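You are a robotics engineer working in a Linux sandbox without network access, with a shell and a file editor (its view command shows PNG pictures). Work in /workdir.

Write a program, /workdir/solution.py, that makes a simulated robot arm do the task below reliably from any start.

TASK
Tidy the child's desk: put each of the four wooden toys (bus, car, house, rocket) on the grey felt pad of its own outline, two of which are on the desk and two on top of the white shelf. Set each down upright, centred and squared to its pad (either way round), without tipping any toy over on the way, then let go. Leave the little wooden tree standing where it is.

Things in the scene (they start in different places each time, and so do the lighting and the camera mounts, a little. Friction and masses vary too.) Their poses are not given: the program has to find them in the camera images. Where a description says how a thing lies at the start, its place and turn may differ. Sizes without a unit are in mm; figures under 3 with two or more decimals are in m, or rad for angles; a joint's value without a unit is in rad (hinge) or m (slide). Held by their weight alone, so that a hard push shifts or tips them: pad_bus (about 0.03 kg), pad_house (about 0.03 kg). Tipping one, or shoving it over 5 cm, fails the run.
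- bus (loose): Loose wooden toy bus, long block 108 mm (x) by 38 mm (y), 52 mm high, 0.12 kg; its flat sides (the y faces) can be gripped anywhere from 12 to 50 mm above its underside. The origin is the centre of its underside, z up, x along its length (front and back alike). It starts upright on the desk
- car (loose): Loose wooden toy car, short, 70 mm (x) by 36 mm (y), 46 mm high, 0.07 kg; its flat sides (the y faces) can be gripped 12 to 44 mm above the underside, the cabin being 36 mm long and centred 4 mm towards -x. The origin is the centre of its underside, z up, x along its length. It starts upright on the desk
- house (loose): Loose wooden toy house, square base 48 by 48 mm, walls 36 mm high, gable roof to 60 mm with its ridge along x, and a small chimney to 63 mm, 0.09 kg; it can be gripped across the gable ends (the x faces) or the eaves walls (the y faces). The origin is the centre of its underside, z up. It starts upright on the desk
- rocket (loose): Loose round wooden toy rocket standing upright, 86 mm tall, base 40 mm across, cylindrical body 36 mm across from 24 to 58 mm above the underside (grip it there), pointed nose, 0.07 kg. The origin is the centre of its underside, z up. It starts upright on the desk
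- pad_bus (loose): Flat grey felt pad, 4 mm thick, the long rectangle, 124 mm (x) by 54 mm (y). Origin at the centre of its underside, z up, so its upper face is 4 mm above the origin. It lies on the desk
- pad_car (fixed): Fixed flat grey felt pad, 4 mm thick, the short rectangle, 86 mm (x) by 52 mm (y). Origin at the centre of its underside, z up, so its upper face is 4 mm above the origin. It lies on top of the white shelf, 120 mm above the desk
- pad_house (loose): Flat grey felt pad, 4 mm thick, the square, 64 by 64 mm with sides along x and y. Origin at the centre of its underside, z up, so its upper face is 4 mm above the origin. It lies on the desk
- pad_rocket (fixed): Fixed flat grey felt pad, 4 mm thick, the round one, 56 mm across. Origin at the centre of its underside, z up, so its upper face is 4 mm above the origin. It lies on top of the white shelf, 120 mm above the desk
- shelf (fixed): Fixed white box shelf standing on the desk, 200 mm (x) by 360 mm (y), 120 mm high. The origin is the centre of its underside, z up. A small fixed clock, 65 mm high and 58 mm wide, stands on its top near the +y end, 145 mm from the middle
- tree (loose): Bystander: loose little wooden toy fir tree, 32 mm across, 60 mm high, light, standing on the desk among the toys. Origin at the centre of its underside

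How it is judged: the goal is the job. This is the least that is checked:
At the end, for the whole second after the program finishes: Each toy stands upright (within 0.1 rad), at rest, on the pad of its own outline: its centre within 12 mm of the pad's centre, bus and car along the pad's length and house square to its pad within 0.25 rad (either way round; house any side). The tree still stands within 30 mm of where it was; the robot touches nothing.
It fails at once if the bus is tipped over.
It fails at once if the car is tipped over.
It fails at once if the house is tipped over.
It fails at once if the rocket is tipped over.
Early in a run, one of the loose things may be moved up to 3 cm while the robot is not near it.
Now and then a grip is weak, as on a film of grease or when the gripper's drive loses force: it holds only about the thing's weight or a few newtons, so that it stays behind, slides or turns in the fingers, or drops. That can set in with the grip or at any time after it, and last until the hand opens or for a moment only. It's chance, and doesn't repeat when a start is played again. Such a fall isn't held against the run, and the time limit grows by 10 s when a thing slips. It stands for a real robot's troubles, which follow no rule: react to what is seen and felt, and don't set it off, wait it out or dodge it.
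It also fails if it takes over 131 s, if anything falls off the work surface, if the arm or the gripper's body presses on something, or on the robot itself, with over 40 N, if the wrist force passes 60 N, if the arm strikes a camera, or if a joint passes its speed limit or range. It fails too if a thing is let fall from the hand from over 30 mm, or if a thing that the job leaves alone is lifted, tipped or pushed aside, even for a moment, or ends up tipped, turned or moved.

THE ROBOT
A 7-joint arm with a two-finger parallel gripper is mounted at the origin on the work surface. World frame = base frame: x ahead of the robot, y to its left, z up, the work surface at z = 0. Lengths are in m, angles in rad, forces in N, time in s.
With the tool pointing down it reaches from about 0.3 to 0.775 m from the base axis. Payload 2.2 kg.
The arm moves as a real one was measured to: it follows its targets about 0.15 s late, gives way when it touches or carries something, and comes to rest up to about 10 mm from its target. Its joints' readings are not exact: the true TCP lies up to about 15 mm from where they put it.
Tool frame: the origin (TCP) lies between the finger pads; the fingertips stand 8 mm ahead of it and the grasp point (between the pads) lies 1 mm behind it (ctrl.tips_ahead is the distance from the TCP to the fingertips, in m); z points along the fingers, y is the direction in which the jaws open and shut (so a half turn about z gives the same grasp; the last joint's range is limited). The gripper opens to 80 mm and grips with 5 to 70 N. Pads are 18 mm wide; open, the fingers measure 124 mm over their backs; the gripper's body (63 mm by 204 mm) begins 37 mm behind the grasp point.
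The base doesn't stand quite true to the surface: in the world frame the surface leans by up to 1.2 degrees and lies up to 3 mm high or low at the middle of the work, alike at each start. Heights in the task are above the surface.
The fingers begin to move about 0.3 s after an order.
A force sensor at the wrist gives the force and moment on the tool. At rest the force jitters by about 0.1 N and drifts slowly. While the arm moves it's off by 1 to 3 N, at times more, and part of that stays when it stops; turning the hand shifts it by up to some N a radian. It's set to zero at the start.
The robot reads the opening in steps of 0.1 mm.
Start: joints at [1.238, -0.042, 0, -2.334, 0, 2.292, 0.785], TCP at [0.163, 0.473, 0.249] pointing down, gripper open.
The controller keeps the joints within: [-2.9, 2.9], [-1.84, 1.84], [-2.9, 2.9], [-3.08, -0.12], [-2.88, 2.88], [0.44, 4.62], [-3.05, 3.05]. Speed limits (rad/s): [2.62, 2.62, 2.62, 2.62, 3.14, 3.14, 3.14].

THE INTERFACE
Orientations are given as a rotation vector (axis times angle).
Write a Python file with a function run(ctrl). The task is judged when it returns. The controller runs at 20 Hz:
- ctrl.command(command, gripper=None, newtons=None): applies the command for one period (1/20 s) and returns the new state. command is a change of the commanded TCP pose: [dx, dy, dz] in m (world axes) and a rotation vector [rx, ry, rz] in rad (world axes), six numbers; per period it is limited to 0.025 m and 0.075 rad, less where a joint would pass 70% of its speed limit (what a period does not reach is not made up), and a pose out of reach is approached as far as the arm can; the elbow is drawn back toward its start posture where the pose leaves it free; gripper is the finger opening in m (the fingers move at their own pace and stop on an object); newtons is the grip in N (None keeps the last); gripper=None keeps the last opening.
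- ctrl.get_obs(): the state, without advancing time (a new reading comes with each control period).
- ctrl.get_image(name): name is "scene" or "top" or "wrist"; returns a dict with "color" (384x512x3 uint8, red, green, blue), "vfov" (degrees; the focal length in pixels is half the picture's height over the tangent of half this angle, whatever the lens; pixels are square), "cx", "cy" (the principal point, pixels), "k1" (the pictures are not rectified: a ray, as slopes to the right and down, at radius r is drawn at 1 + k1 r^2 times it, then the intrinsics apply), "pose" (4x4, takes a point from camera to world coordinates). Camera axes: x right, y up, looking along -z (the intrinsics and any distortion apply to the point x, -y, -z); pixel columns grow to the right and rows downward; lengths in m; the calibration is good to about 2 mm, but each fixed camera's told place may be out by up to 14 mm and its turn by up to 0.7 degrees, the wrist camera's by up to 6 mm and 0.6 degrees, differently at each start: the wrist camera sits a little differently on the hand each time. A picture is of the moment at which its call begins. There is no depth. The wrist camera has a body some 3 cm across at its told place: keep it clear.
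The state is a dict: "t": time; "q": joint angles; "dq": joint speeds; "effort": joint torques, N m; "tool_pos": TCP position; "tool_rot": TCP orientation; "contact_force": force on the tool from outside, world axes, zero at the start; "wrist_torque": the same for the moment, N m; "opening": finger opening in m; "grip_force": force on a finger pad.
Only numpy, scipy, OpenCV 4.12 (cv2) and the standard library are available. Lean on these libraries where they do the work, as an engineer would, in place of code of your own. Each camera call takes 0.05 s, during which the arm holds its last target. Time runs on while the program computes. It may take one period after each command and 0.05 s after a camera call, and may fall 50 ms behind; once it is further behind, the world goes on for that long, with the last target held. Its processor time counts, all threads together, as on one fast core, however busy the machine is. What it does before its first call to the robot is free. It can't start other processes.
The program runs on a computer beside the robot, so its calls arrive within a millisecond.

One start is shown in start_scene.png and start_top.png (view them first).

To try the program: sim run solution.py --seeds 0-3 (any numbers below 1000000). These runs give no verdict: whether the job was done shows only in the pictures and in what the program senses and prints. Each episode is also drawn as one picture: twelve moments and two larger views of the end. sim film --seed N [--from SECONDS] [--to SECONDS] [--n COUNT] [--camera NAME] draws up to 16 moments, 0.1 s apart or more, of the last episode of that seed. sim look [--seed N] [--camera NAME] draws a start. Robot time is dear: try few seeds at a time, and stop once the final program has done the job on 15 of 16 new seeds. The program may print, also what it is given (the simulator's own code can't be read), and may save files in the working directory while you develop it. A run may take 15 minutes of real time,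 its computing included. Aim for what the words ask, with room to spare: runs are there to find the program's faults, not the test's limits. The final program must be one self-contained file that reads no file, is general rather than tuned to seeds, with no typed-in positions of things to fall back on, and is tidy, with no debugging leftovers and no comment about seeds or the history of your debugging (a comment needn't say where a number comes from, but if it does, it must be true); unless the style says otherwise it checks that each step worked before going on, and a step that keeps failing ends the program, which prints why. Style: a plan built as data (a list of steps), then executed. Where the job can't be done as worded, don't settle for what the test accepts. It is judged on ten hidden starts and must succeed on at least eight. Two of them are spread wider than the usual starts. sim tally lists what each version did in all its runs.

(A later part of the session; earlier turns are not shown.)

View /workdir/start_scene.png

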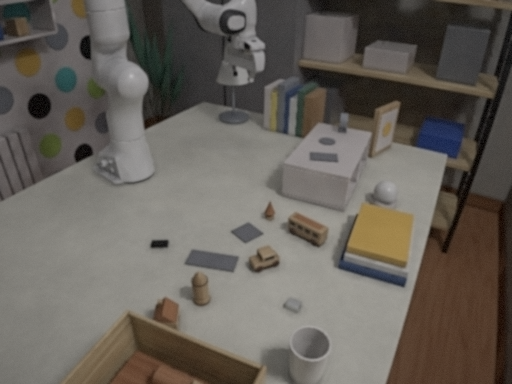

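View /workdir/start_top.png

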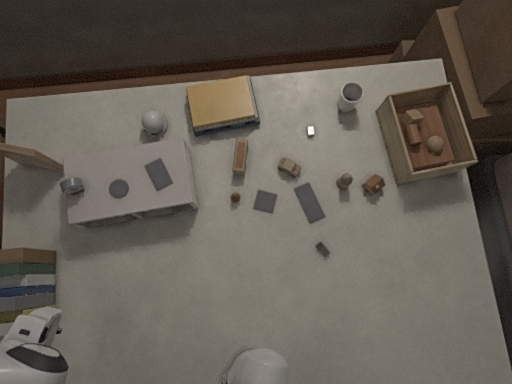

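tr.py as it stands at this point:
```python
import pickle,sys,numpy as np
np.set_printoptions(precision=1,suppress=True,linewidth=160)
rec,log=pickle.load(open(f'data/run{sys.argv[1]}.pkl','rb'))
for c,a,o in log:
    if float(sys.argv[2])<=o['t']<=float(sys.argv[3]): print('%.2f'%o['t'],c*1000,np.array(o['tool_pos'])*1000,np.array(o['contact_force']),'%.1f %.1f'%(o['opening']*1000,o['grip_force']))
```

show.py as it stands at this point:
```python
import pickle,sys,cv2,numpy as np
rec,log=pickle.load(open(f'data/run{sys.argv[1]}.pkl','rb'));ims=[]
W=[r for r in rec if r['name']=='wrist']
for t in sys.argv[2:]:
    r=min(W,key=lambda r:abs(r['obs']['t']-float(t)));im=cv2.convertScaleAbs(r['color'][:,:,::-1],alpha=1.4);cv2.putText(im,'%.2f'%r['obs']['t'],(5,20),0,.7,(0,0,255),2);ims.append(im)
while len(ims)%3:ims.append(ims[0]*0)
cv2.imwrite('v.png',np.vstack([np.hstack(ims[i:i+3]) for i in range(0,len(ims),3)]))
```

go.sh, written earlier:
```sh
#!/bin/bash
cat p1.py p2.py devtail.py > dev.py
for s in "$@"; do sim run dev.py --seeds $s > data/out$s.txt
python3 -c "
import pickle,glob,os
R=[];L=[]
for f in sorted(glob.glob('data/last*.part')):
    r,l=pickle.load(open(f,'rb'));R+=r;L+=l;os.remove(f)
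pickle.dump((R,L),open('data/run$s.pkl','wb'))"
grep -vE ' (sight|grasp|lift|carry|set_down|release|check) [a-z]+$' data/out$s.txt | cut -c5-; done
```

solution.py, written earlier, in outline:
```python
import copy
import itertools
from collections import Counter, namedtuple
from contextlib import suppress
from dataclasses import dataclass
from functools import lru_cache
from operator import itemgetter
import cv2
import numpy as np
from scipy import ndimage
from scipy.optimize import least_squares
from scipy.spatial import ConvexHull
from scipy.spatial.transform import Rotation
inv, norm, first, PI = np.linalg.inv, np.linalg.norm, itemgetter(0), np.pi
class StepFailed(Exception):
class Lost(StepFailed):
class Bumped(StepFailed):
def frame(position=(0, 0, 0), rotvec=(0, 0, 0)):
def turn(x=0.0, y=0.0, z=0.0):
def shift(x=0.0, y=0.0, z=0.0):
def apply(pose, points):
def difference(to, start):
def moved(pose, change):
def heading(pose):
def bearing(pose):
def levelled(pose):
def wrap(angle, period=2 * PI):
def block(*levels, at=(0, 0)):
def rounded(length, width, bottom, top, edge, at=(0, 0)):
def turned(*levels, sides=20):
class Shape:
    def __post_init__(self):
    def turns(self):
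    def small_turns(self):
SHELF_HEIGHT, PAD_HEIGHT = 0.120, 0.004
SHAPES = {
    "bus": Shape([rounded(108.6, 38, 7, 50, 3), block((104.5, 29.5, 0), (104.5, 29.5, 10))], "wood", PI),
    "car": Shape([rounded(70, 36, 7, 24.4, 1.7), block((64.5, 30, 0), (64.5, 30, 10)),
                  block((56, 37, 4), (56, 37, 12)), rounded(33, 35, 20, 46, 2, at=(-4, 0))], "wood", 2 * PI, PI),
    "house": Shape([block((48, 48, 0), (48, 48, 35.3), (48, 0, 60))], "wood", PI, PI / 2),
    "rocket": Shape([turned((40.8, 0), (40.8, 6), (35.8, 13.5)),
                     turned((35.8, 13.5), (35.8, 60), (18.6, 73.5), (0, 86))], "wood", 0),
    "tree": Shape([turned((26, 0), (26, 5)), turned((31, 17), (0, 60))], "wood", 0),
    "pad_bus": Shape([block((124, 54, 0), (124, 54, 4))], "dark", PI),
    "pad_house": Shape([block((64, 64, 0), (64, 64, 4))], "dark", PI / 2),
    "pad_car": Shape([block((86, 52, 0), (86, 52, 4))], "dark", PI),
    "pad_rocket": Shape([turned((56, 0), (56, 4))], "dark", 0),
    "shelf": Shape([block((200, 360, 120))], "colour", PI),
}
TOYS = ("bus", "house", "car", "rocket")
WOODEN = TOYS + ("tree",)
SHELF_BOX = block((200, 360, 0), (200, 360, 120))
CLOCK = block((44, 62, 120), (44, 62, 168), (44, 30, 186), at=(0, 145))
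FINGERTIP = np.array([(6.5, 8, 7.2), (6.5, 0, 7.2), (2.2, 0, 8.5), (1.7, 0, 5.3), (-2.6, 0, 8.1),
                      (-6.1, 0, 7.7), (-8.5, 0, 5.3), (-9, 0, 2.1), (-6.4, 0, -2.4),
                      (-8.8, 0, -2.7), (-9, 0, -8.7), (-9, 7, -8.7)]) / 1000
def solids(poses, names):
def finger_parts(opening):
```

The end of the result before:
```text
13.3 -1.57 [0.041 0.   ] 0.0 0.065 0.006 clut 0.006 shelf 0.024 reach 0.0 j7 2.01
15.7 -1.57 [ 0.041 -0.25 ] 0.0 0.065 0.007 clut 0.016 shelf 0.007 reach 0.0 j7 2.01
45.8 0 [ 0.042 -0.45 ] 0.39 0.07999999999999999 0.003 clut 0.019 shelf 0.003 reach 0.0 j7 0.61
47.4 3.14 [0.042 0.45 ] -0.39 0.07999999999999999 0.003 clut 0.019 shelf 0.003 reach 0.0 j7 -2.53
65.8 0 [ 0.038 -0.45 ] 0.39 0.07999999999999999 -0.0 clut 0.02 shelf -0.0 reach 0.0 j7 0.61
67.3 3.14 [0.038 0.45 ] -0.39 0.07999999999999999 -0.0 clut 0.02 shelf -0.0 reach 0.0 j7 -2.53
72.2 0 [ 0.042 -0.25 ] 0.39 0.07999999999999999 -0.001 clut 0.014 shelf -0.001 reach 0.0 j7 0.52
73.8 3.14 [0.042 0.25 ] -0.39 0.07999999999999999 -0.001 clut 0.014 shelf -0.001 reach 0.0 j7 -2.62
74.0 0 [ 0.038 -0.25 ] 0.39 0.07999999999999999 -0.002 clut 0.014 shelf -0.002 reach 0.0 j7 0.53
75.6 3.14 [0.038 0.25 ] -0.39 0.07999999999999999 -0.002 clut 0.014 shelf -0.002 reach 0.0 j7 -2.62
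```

```bash
cd /workdir && PAT="seed|peaks|failed|stands|All four|Stopping|Error|File|hold|plan car|gripped|placing" ./go.sh 203 40
```

```text
seed 203: ran (78.51 s, 3.86 s of it while the program computed)
peaks (forces smoothed over 0.04 s; joint_speed as a share of its limit): {'wrist_N': 7.11, 'joint_speed': 0.68}
15.4   gripped 0.81 [ -1.5  -3.3  -0.7  20.6   3.7 -28.2] 0.04 33.4 [0.1 0.1 0.4]
16.3   placing 0.1 0.0 0.068 0.05 True
18.9   placing 0.0 0.0 0.068 0.048 True
25 s: the bus stands 1.1 mm and 0.02 rad off its pad
32.5   gripped 0.97 [-0.7 -0.6  0.1 -4.6 -0.6  0.6] 0.0479 34.9 [-0.1  1.   0.7]
33.5   placing 0.0 0.0 0.078 0.044 True
35.3   placing 0.0 0.0 0.078 0.042 True
41 s: the house stands 2.0 mm and 0.00 rad off its pad
41.6   plan car 17.0 spin -1.57 [-0. 41.  0.] [(9.0, 0.0, 0.065, 0.005), (1.0, 0.0, 0.065, 0.037)]
43.0   plan car 16.1 spin -1.57 [-0. 41.  0.] [(8.1, 0.0, 0.065, 0.005), (0.9, 0.0, 0.065, 0.037)]
46.0   gripped 0.58 [ 0.6 -1.5 -0.3 -1.9 12.1  0.7] 0.0357 35.0 [0.  0.5 1. ]
46.9   placing 0.0 0.0 0.065 0.037 True
50.7   placing 0.0 0.0 0.065 0.032 True
57 s: the car stands 4.1 mm and 0.02 rad off its pad
64.0   gripped 0.92 [ 0.1  1.   0.9  7.1  1.  -0.4] 0.035 35.0 [-0.5  0.4  0.9]
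65.0   placing 0.0 0.0 0.066 0.221 True
68.1   placing 0.0 0.0 0.066 0.212 True
74 s: the rocket stands 0.7 mm and 0.00 rad off its pad
76 s: the bus stands 1.9 mm and 0.01 rad off its pad
77 s: the house stands 1.0 mm and 0.00 rad off its pad
All four toys stand on their pads.
seed 203 drawn, picture: /workdir/pics/film_30_203.png
seed 40: ran (89.66 s, 5.86 s of it while the program computed)
peaks (forces smoothed over 0.04 s; joint_speed as a share of its limit): {'wrist_N': 4.87, 'joint_speed': 0.66}
25.6   gripped 0.84 [ 0.6  1.1 -1.3 -5.1  5.1  0.5] 0.0378 34.9 [-0.1 -0.1 -0. ]
26.5   placing 0.0 0.0 0.068 0.035 True
29.4   placing 0.0 0.0 0.068 0.038 True
30.1   placing 0.0 0.0 0.068 0.038 True
36 s: the bus stands 2.7 mm and 0.03 rad off its pad
41.3   gripped 0.99 [-0.3  0.4 -0.9 -6.3  8.  -7.2] 0.0478 35.0 [-0.4 -0.1  0.5]
42.3   placing 0.4 0.0 0.078 0.016 True
45.2   placing 0.0 0.0 0.078 0.02 True
51 s: the house stands 3.3 mm and 0.01 rad off its pad
51.6   plan car 14.2 spin 1.57 [  -0.   41. -450.] [(1.5, 0.0, 0.065, 0.013), (0.3, 0.0, 0.065, 0.038)]
54.1   plan car 12.9 spin 1.57 [  -0.   41. -450.] [(0.2, 0.0, 0.065, 0.019), (0.3, 0.0, 0.065, 0.038)]
57.5   gripped 0.88 [ -2.8   0.7   3.3  -0.6 -15.4  -0.5] 0.0356 35.0 [-0.3 -0.7 -0.3]
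58.5   placing 0.0 0.0 0.065 0.067 True
61.0   placing 0.0 0.0 0.065 0.039 True
68 s: the car stands 1.6 mm and 0.01 rad off its pad
74.1   gripped 0.84 [  0.8   1.2   0.5  -2.6 -13.2  -1.2] 0.035 35.0 [-0.4 -0.1  0.3]
75.1   placing 0.0 0.0 0.066 0.058 True
77.9   placing 0.0 0.0 0.066 0.071 True
84 s: the rocket stands 1.6 mm and 0.00 rad off its pad
86 s: the bus stands 2.2 mm and 0.01 rad off its pad
88 s: the house stands 2.2 mm and 0.02 rad off its pad
All four toys stand on their pads.
seed 40 drawn, picture: /workdir/pics/film_31_40.png
```

```bash
cd /workdir && sed -n 3,24p data/out203.txt | cut -c1-220; sed -n 3,16p data/out40.txt | cut -c1-220; python3 tr.py 203 13.6 16.4 | awk 'NR%2' | cut -c1-200; python3 show.py 203 11.3 12.8 15.4 16.3
```

View /workdir/v.png

```text
  printed:
    0.0 calibrate None
    0.1 survey None
    4.1   shelf 0.96 1.0 [-5.1  0.9 -2.8  1.5 -0.   6.5]
    8.7   merits {'shelf': 1.0, 'pad_car': 1.07, 'pad_rocket': 0.8, 'bus': 0.84, 'house': 0.93, 'car': 0.78, 'rocket': 0.92, 'tree': 0.95, 'pad_bus': 0.94, 'pad_house': 0.93}
    9.3 sight bus
    9.8   plan bus 39.4 spin 0 [ 24.  42. 250.] [(30.6, -0.39, 0.07, 0.005), (0.7, 0.0, 0.068, 0.065)]
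    11.8   update bus 0.84 [ 4.2  7.5  6.5 -3.9  4.2 -4. ]
    11.8   neighbour tree 0.89 [-8.3  1.1  5.9  2.7  0.2 -0. ]
    12.2   plan bus 33.5 spin 0 [ 24.  42. 250.] [(24.7, -0.33, 0.08, 0.005), (0.7, 0.0, 0.068, 0.065)]
    12.2 grasp bus
    13.5   refine bus 0.77 [-0.6  0.4  0.9  1.3 11.5  6.6]
    14.5   at grasp [-1.   0.8 -1.7  8.7  2.3  1.2]
    15.4   gripped 0.81 [ -1.5  -3.3  -0.7  20.6   3.7 -28.2] 0.04 33.4 [0.1 0.1 0.4]
    15.4 lift bus
    16.3 carry bus
    16.3   placing 0.1 0.0 0.068 0.05 True
    18.9   update pad_bus 1.0 [-4.6 -3.3  2.6  1.7  5.4 12.4]
    18.9   placing 0.0 0.0 0.068 0.048 True
    18.9 set_down bus
    20.0   refine pad_bus 0.93 [ 1.6  0.6 -0.8 -2.  -1.1  0.9]
    21.7   touched True [ 1.2 -0.   1.6 -3.  -7.6  8.1] [-1.9  0.2  7.1]
  printed:
    0.0 calibrate None
    0.1 survey None
    3.7   shelf 0.93 0.99 [-4.4  0.3 -2.7 -2.3  0.1  3.4]
    18.5   merits {'shelf': 0.99, 'pad_car': 1.03, 'pad_rocket': 1.04, 'bus': 0.85, 'house': 0.97, 'car': 0.6, 'rocket': 0.97, 'tree': 0.92, 'pad_bus': 0.85, 'pad_house': 0.98}
    19.1 sight bus
    19.1   plan bus 0.5 spin 0 [ 0. 31.  0.] [(0.4, 0.0, 0.068, 0.033), (0.1, 0.0, 0.068, 0.037)]
    21.4   update bus 0.8 [-12.1   1.   -1.3 -16.8 -10.3   9.3]
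    21.4   plan bus 0.1 spin 0 [ 0. 31.  0.] [(0.0, 0.0, 0.068, 0.03), (0.1, 0.0, 0.068, 0.037)]
    21.4 grasp bus
    22.7   refine bus 0.94 [ 7.   4.3  6.3  3.3 -0.6 -5. ]
    23.6   refine bus 0.98 [ 1.3  0.2  0.2 -2.1 -2.2 -0.5]
    24.8   at grasp [ -0.3   0.1  -0.4   0.  -12.7   0. ]
    25.6   gripped 0.84 [ 0.6  1.1 -1.3 -5.1  5.1  0.5] 0.0378 34.9 [-0.1 -0.1 -0. ]
13.63 [-0.  -0.  -0.7 -0.3 -1.1  1.6] [ 568.2 -161.7   77.3] [ 0.2 -0.4  0.3] 80.0 0.0
13.73 [ 0.3 -0.3 -1.9 -0.4 -0.6  2.2] [ 568.5 -161.7   76.5] [0.6 0.1 0.6] 80.0 0.0
13.83 [ 0.6 -0.5 -2.6 -0.5 -0.2  2.6] [ 568.3 -161.7   74.7] [-0.2  0.1  0.4] 80.0 0.0
13.93 [ 0.9 -0.6 -2.6 -0.5 -0.   2.9] [ 567.6 -161.9   71.1] [ 0.3 -0.4  0.6] 80.0 0.0
14.03 [ 1.  -0.5 -1.9 -0.5 -0.1  2.6] [ 566.7 -162.2   66.2] [ 0.4 -1.2 -0.3] 80.0 0.0
14.13 [ 0.8 -0.4 -0.7 -0.2 -0.1  1.9] [ 567.4 -162.9   61.5] [-0.1 -0.8  0.3] 80.0 0.0
14.23 [ 0.5 -0.2 -0.1  0.2 -0.1  1.2] [ 569.5 -164.1   58.1] [-1.1  0.5 -1.1] 80.0 0.0
14.33 [0. 0. 0. 0. 0. 0.] [ 571.9 -165.1   56.4] [-0.6  0.1  0. ] 80.0 0.0
14.43 [ 0.   0.  -0.2  0.   0.   0. ] [ 573.5 -165.8   56.3] [-0.1 -0.4  0.2] 80.0 0.0
14.53 [0. 0. 0. 0. 0. 0.] [ 574.1 -165.9   56.5] [-0.  -0.1  0.2] 80.0 0.0
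14.63 [0. 0. 0. 0. 0. 0.] [ 574.2 -165.9   56.4] [ 0.1 -0.1  0.1] 80.0 0.0
14.73 [0. 0. 0. 0. 0. 0.] [ 574.2 -165.8   56.3] [ 0.  -0.1 -0. ] 80.0 0.0
14.83 [0. 0. 0. 0. 0. 0.] [ 574.2 -165.9   56.2] [-0.2 -0.1  0. ] 77.9 0.0
14.93 [0. 0. 0. 0. 0. 0.] [ 574.3 -165.9   56.2] [-0.1 -0.3  0.1] 69.2 0.0
15.03 [0. 0. 0. 0. 0. 0.] [ 574.3 -166.    56.2] [ 0.  -0.2 -0. ] 59.3 0.0
15.13 [0. 0. 0. 0. 0. 0.] [ 574.4 -166.    56.2] [0.5 0.2 0.7] 49.3 0.5
15.23 [0. 0. 0. 0. 0. 0.] [ 575.1 -165.9   56.8] [ 0.3 -0.3  0.1] 40.2 33.5
15.33 [0. 0. 0. 0. 0. 0.] [ 575.1 -166.    56.7] [0.1 0.1 0.4] 40.0 33.4
15.48 [-0.3  0.1  0.1  0.8  0.6 -0.1] [ 575.2 -166.    56.8] [-0.2  0.2  0.6] 40.0 33.5
15.58 [-0.3  0.1  0.8  0.9  0.5 -0.3] [ 574.9 -166.1   56.8] [ 0.5 -0.   0.5] 40.0 33.4
15.68 [-0.2  0.1  1.9  0.9  0.4 -0.5] [ 574.2 -166.1   56.9] [ 0.4 -0.2 -1.1] 40.0 33.4
15.78 [-0.1  0.1  2.5  0.9  0.3 -0.5] [ 573.4 -165.9   57.5] [-0.2  0.1 -1.5] 40.0 33.4
15.88 [-0.1  0.1  1.9  0.8  0.5 -0.5] [ 573.6 -165.7   60.3] [-0.6 -0.  -0.9] 39.9 33.4
15.98 [-0.1  0.1  0.8  0.7  0.9 -0.5] [ 574.2 -165.8   65.1] [-0.4 -0.1 -1.6] 39.9 33.4
16.08 [-0.2  0.1  0.1  0.6  1.  -0.4] [ 574.1 -165.6   69.7] [ 0.2  0.1 -1.2] 39.9 33.4
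16.18 [0. 0. 0. 0. 0. 0.] [ 573.1 -165.2   72.1] [ 0.5 -0.3 -1.4] 39.9 33.4
16.38 [ 0.1 -0.1  0.2  0.   0.1 -0.1] [ 571.4 -164.4   71.8] [-0.1 -0.1 -1.3] 39.9 33.4
```

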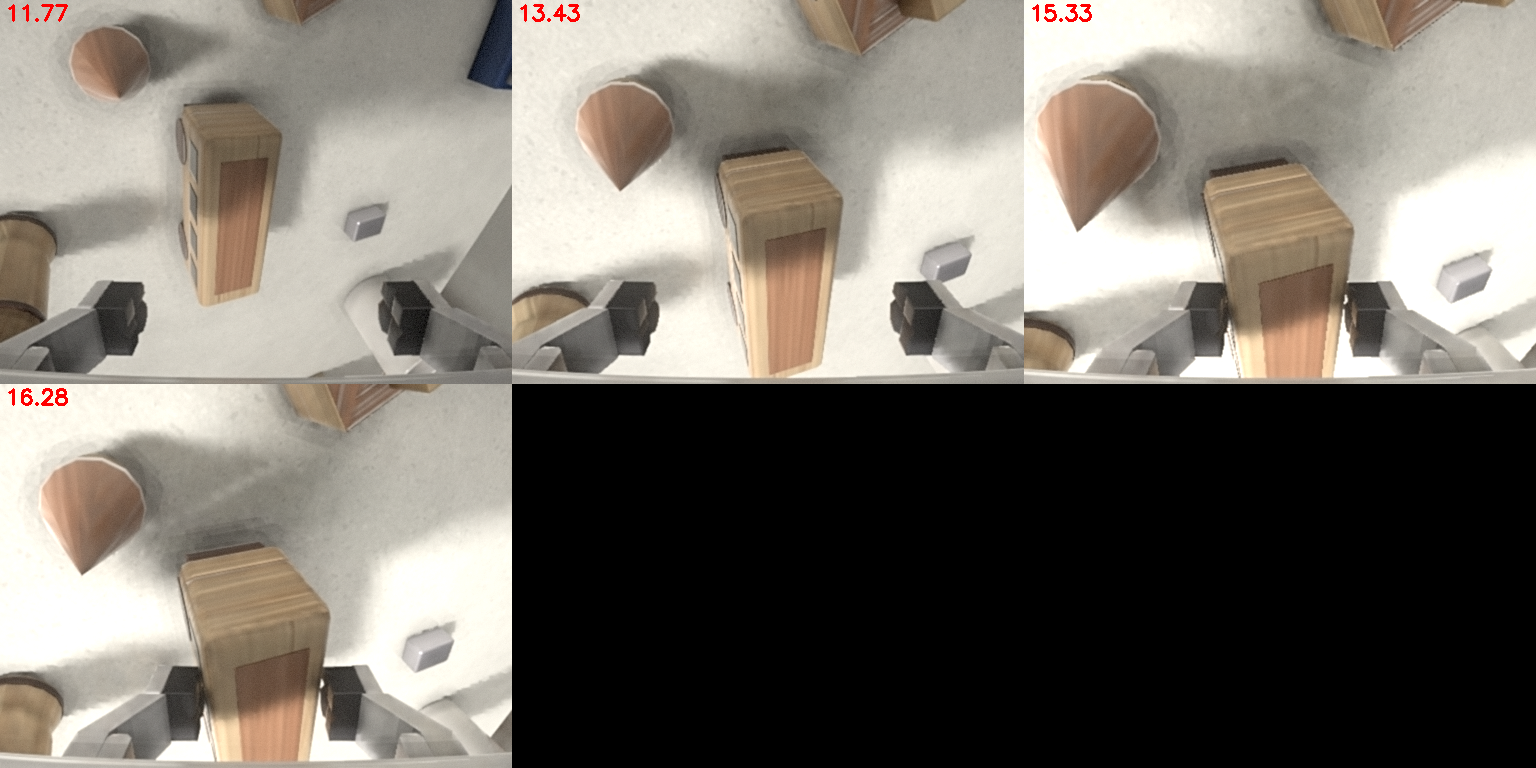

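```bash
cd /workdir && ls data/run*.pkl && cat > t8.py <<'EOF'
import pickle,sys,os,numpy as np,cv2
import solution as S
from solution import *
class C:
    def __init__(s,R): s.R=R; s.i=0
    def get_obs(s): return s.R[min(s.i,len(s.R)-1)]['obs']
    def get_image(s,n):
        r=s.R[s.i]; s.i+=1; assert r['name']==n,(r['name'],n); return r
cap={}
class Cap(Clutter):
    def __init__(s,a,b,p): cap['x']=(a,b,p)
S.Clutter=Cap
for seed in sys.argv[1:]:
    R,_=pickle.load(open(f'data/run{seed}.pkl','rb'))
    j=Job(C(R)); j.view_from=lambda *a:j.wrist_view()
    try:
        j.calibrate(); j.survey(); pickle.dump(cap['x'],open(f'data/sv{seed}.pkl','wb')); print(seed,len(cap['x'][0]))
    except Exception as e: print(seed,repr(e))
EOF
cat > t9.py <<'EOF'
import pickle,sys,numpy as np,cv2
from solution import *
ims=[]
for seed in sys.argv[1:]:
    a,b,poses=pickle.load(open(f'data/sv{seed}.pkl','rb'))
    c=Clutter(a,b,poses); h=c.filled.sum(2)*7
    im=cv2.applyColorMap(np.clip(h*1.5,0,255).astype(np.uint8),cv2.COLORMAP_JET); im=cv2.resize(im,None,fx=3,fy=3,interpolation=0)
    for cs,p in solids(poses,SHAPES):
        q=(apply(p,cs)[:,:2]-c.origin[:2])/0.007*3+1.5
        cv2.polylines(im,[cv2.convexHull(q[:,::-1].astype(np.int32))],True,(255,255,255),1)
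    im=im[::-1,::-1].copy(); cv2.putText(im,seed,(5,20),0,.7,(255,255,255),2); im[-2:]=255; im[:,-2:]=255; ims.append(im)
while len(ims)%3: ims.append(ims[0]*0)
cv2.imwrite('v.png',np.vstack([np.hstack(ims[i:i+3]) for i in range(0,len(ims),3)]))
EOF
export OPENBLAS_NUM_THREADS=1; python3 t8.py 203 40 39 21 49 10 27 30 22 11 12 20; python3 t9.py $(ls data/sv*.pkl | grep -oE '[0-9]+')
```

View /workdir/v.png

```text
data/run10.pkl
data/run11.pkl
data/run12.pkl
data/run20.pkl
data/run203.pkl
data/run21.pkl
data/run22.pkl
data/run27.pkl
data/run30.pkl
data/run39.pkl
data/run40.pkl
data/run49.pkl
203 5
40 9
39 5
21 5
49 5
10 6
27 5
30 5
22 5
11 5
12 5
20 5
Traceback (most recent call last):
  File "/workdir/t9.py", line 5, in <module>
    a,b,poses=pickle.load(open(f'data/sv{seed}.pkl','rb'))
    ^^^^^^^^^
ValueError: not enough values to unpack (expected 3, got 2)
```

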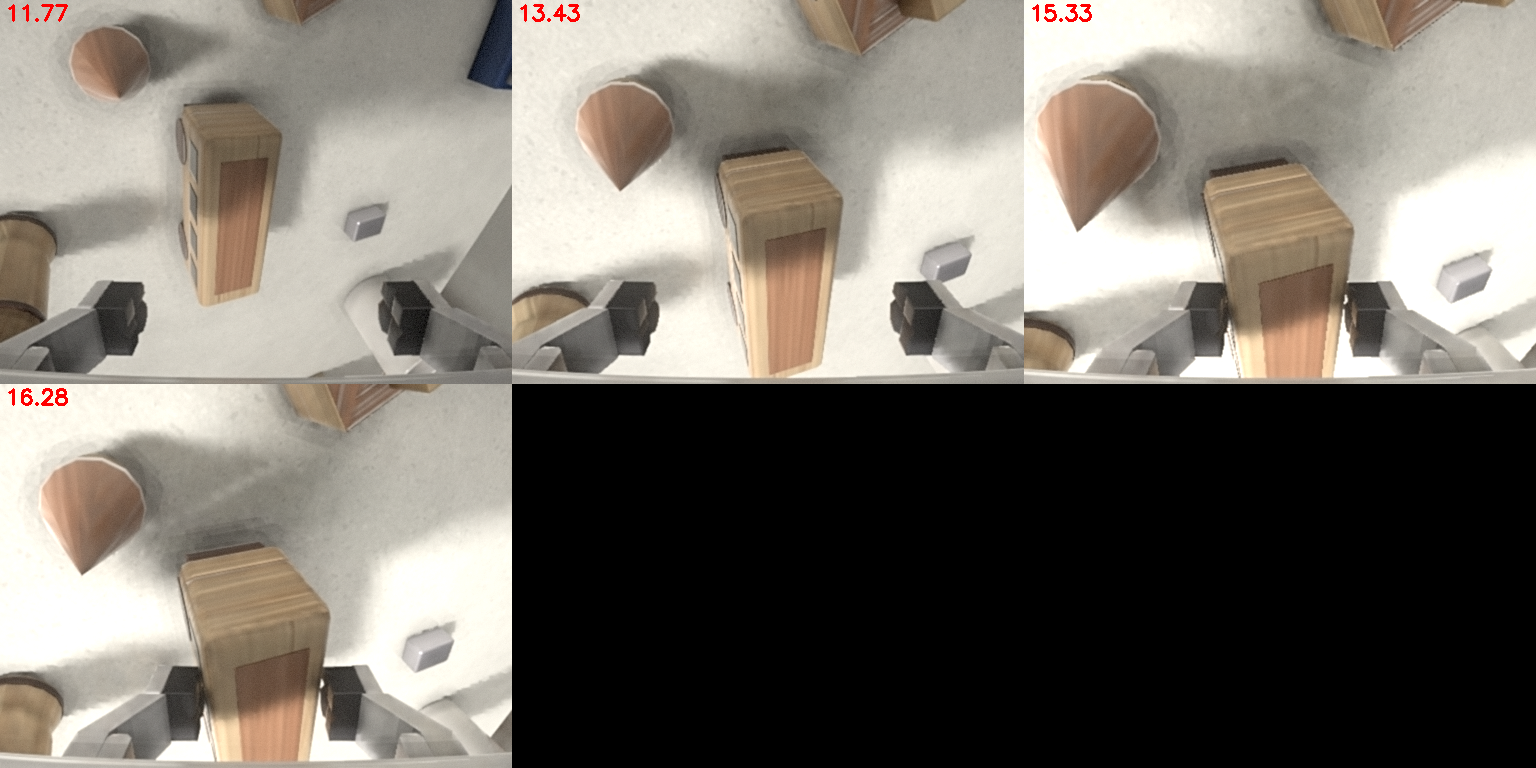

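```bash
cd /workdir && export OPENBLAS_NUM_THREADS=1; python3 t9.py 203 40 39 21 49 10 27 30 22 11 12 20
```

View /workdir/v.png

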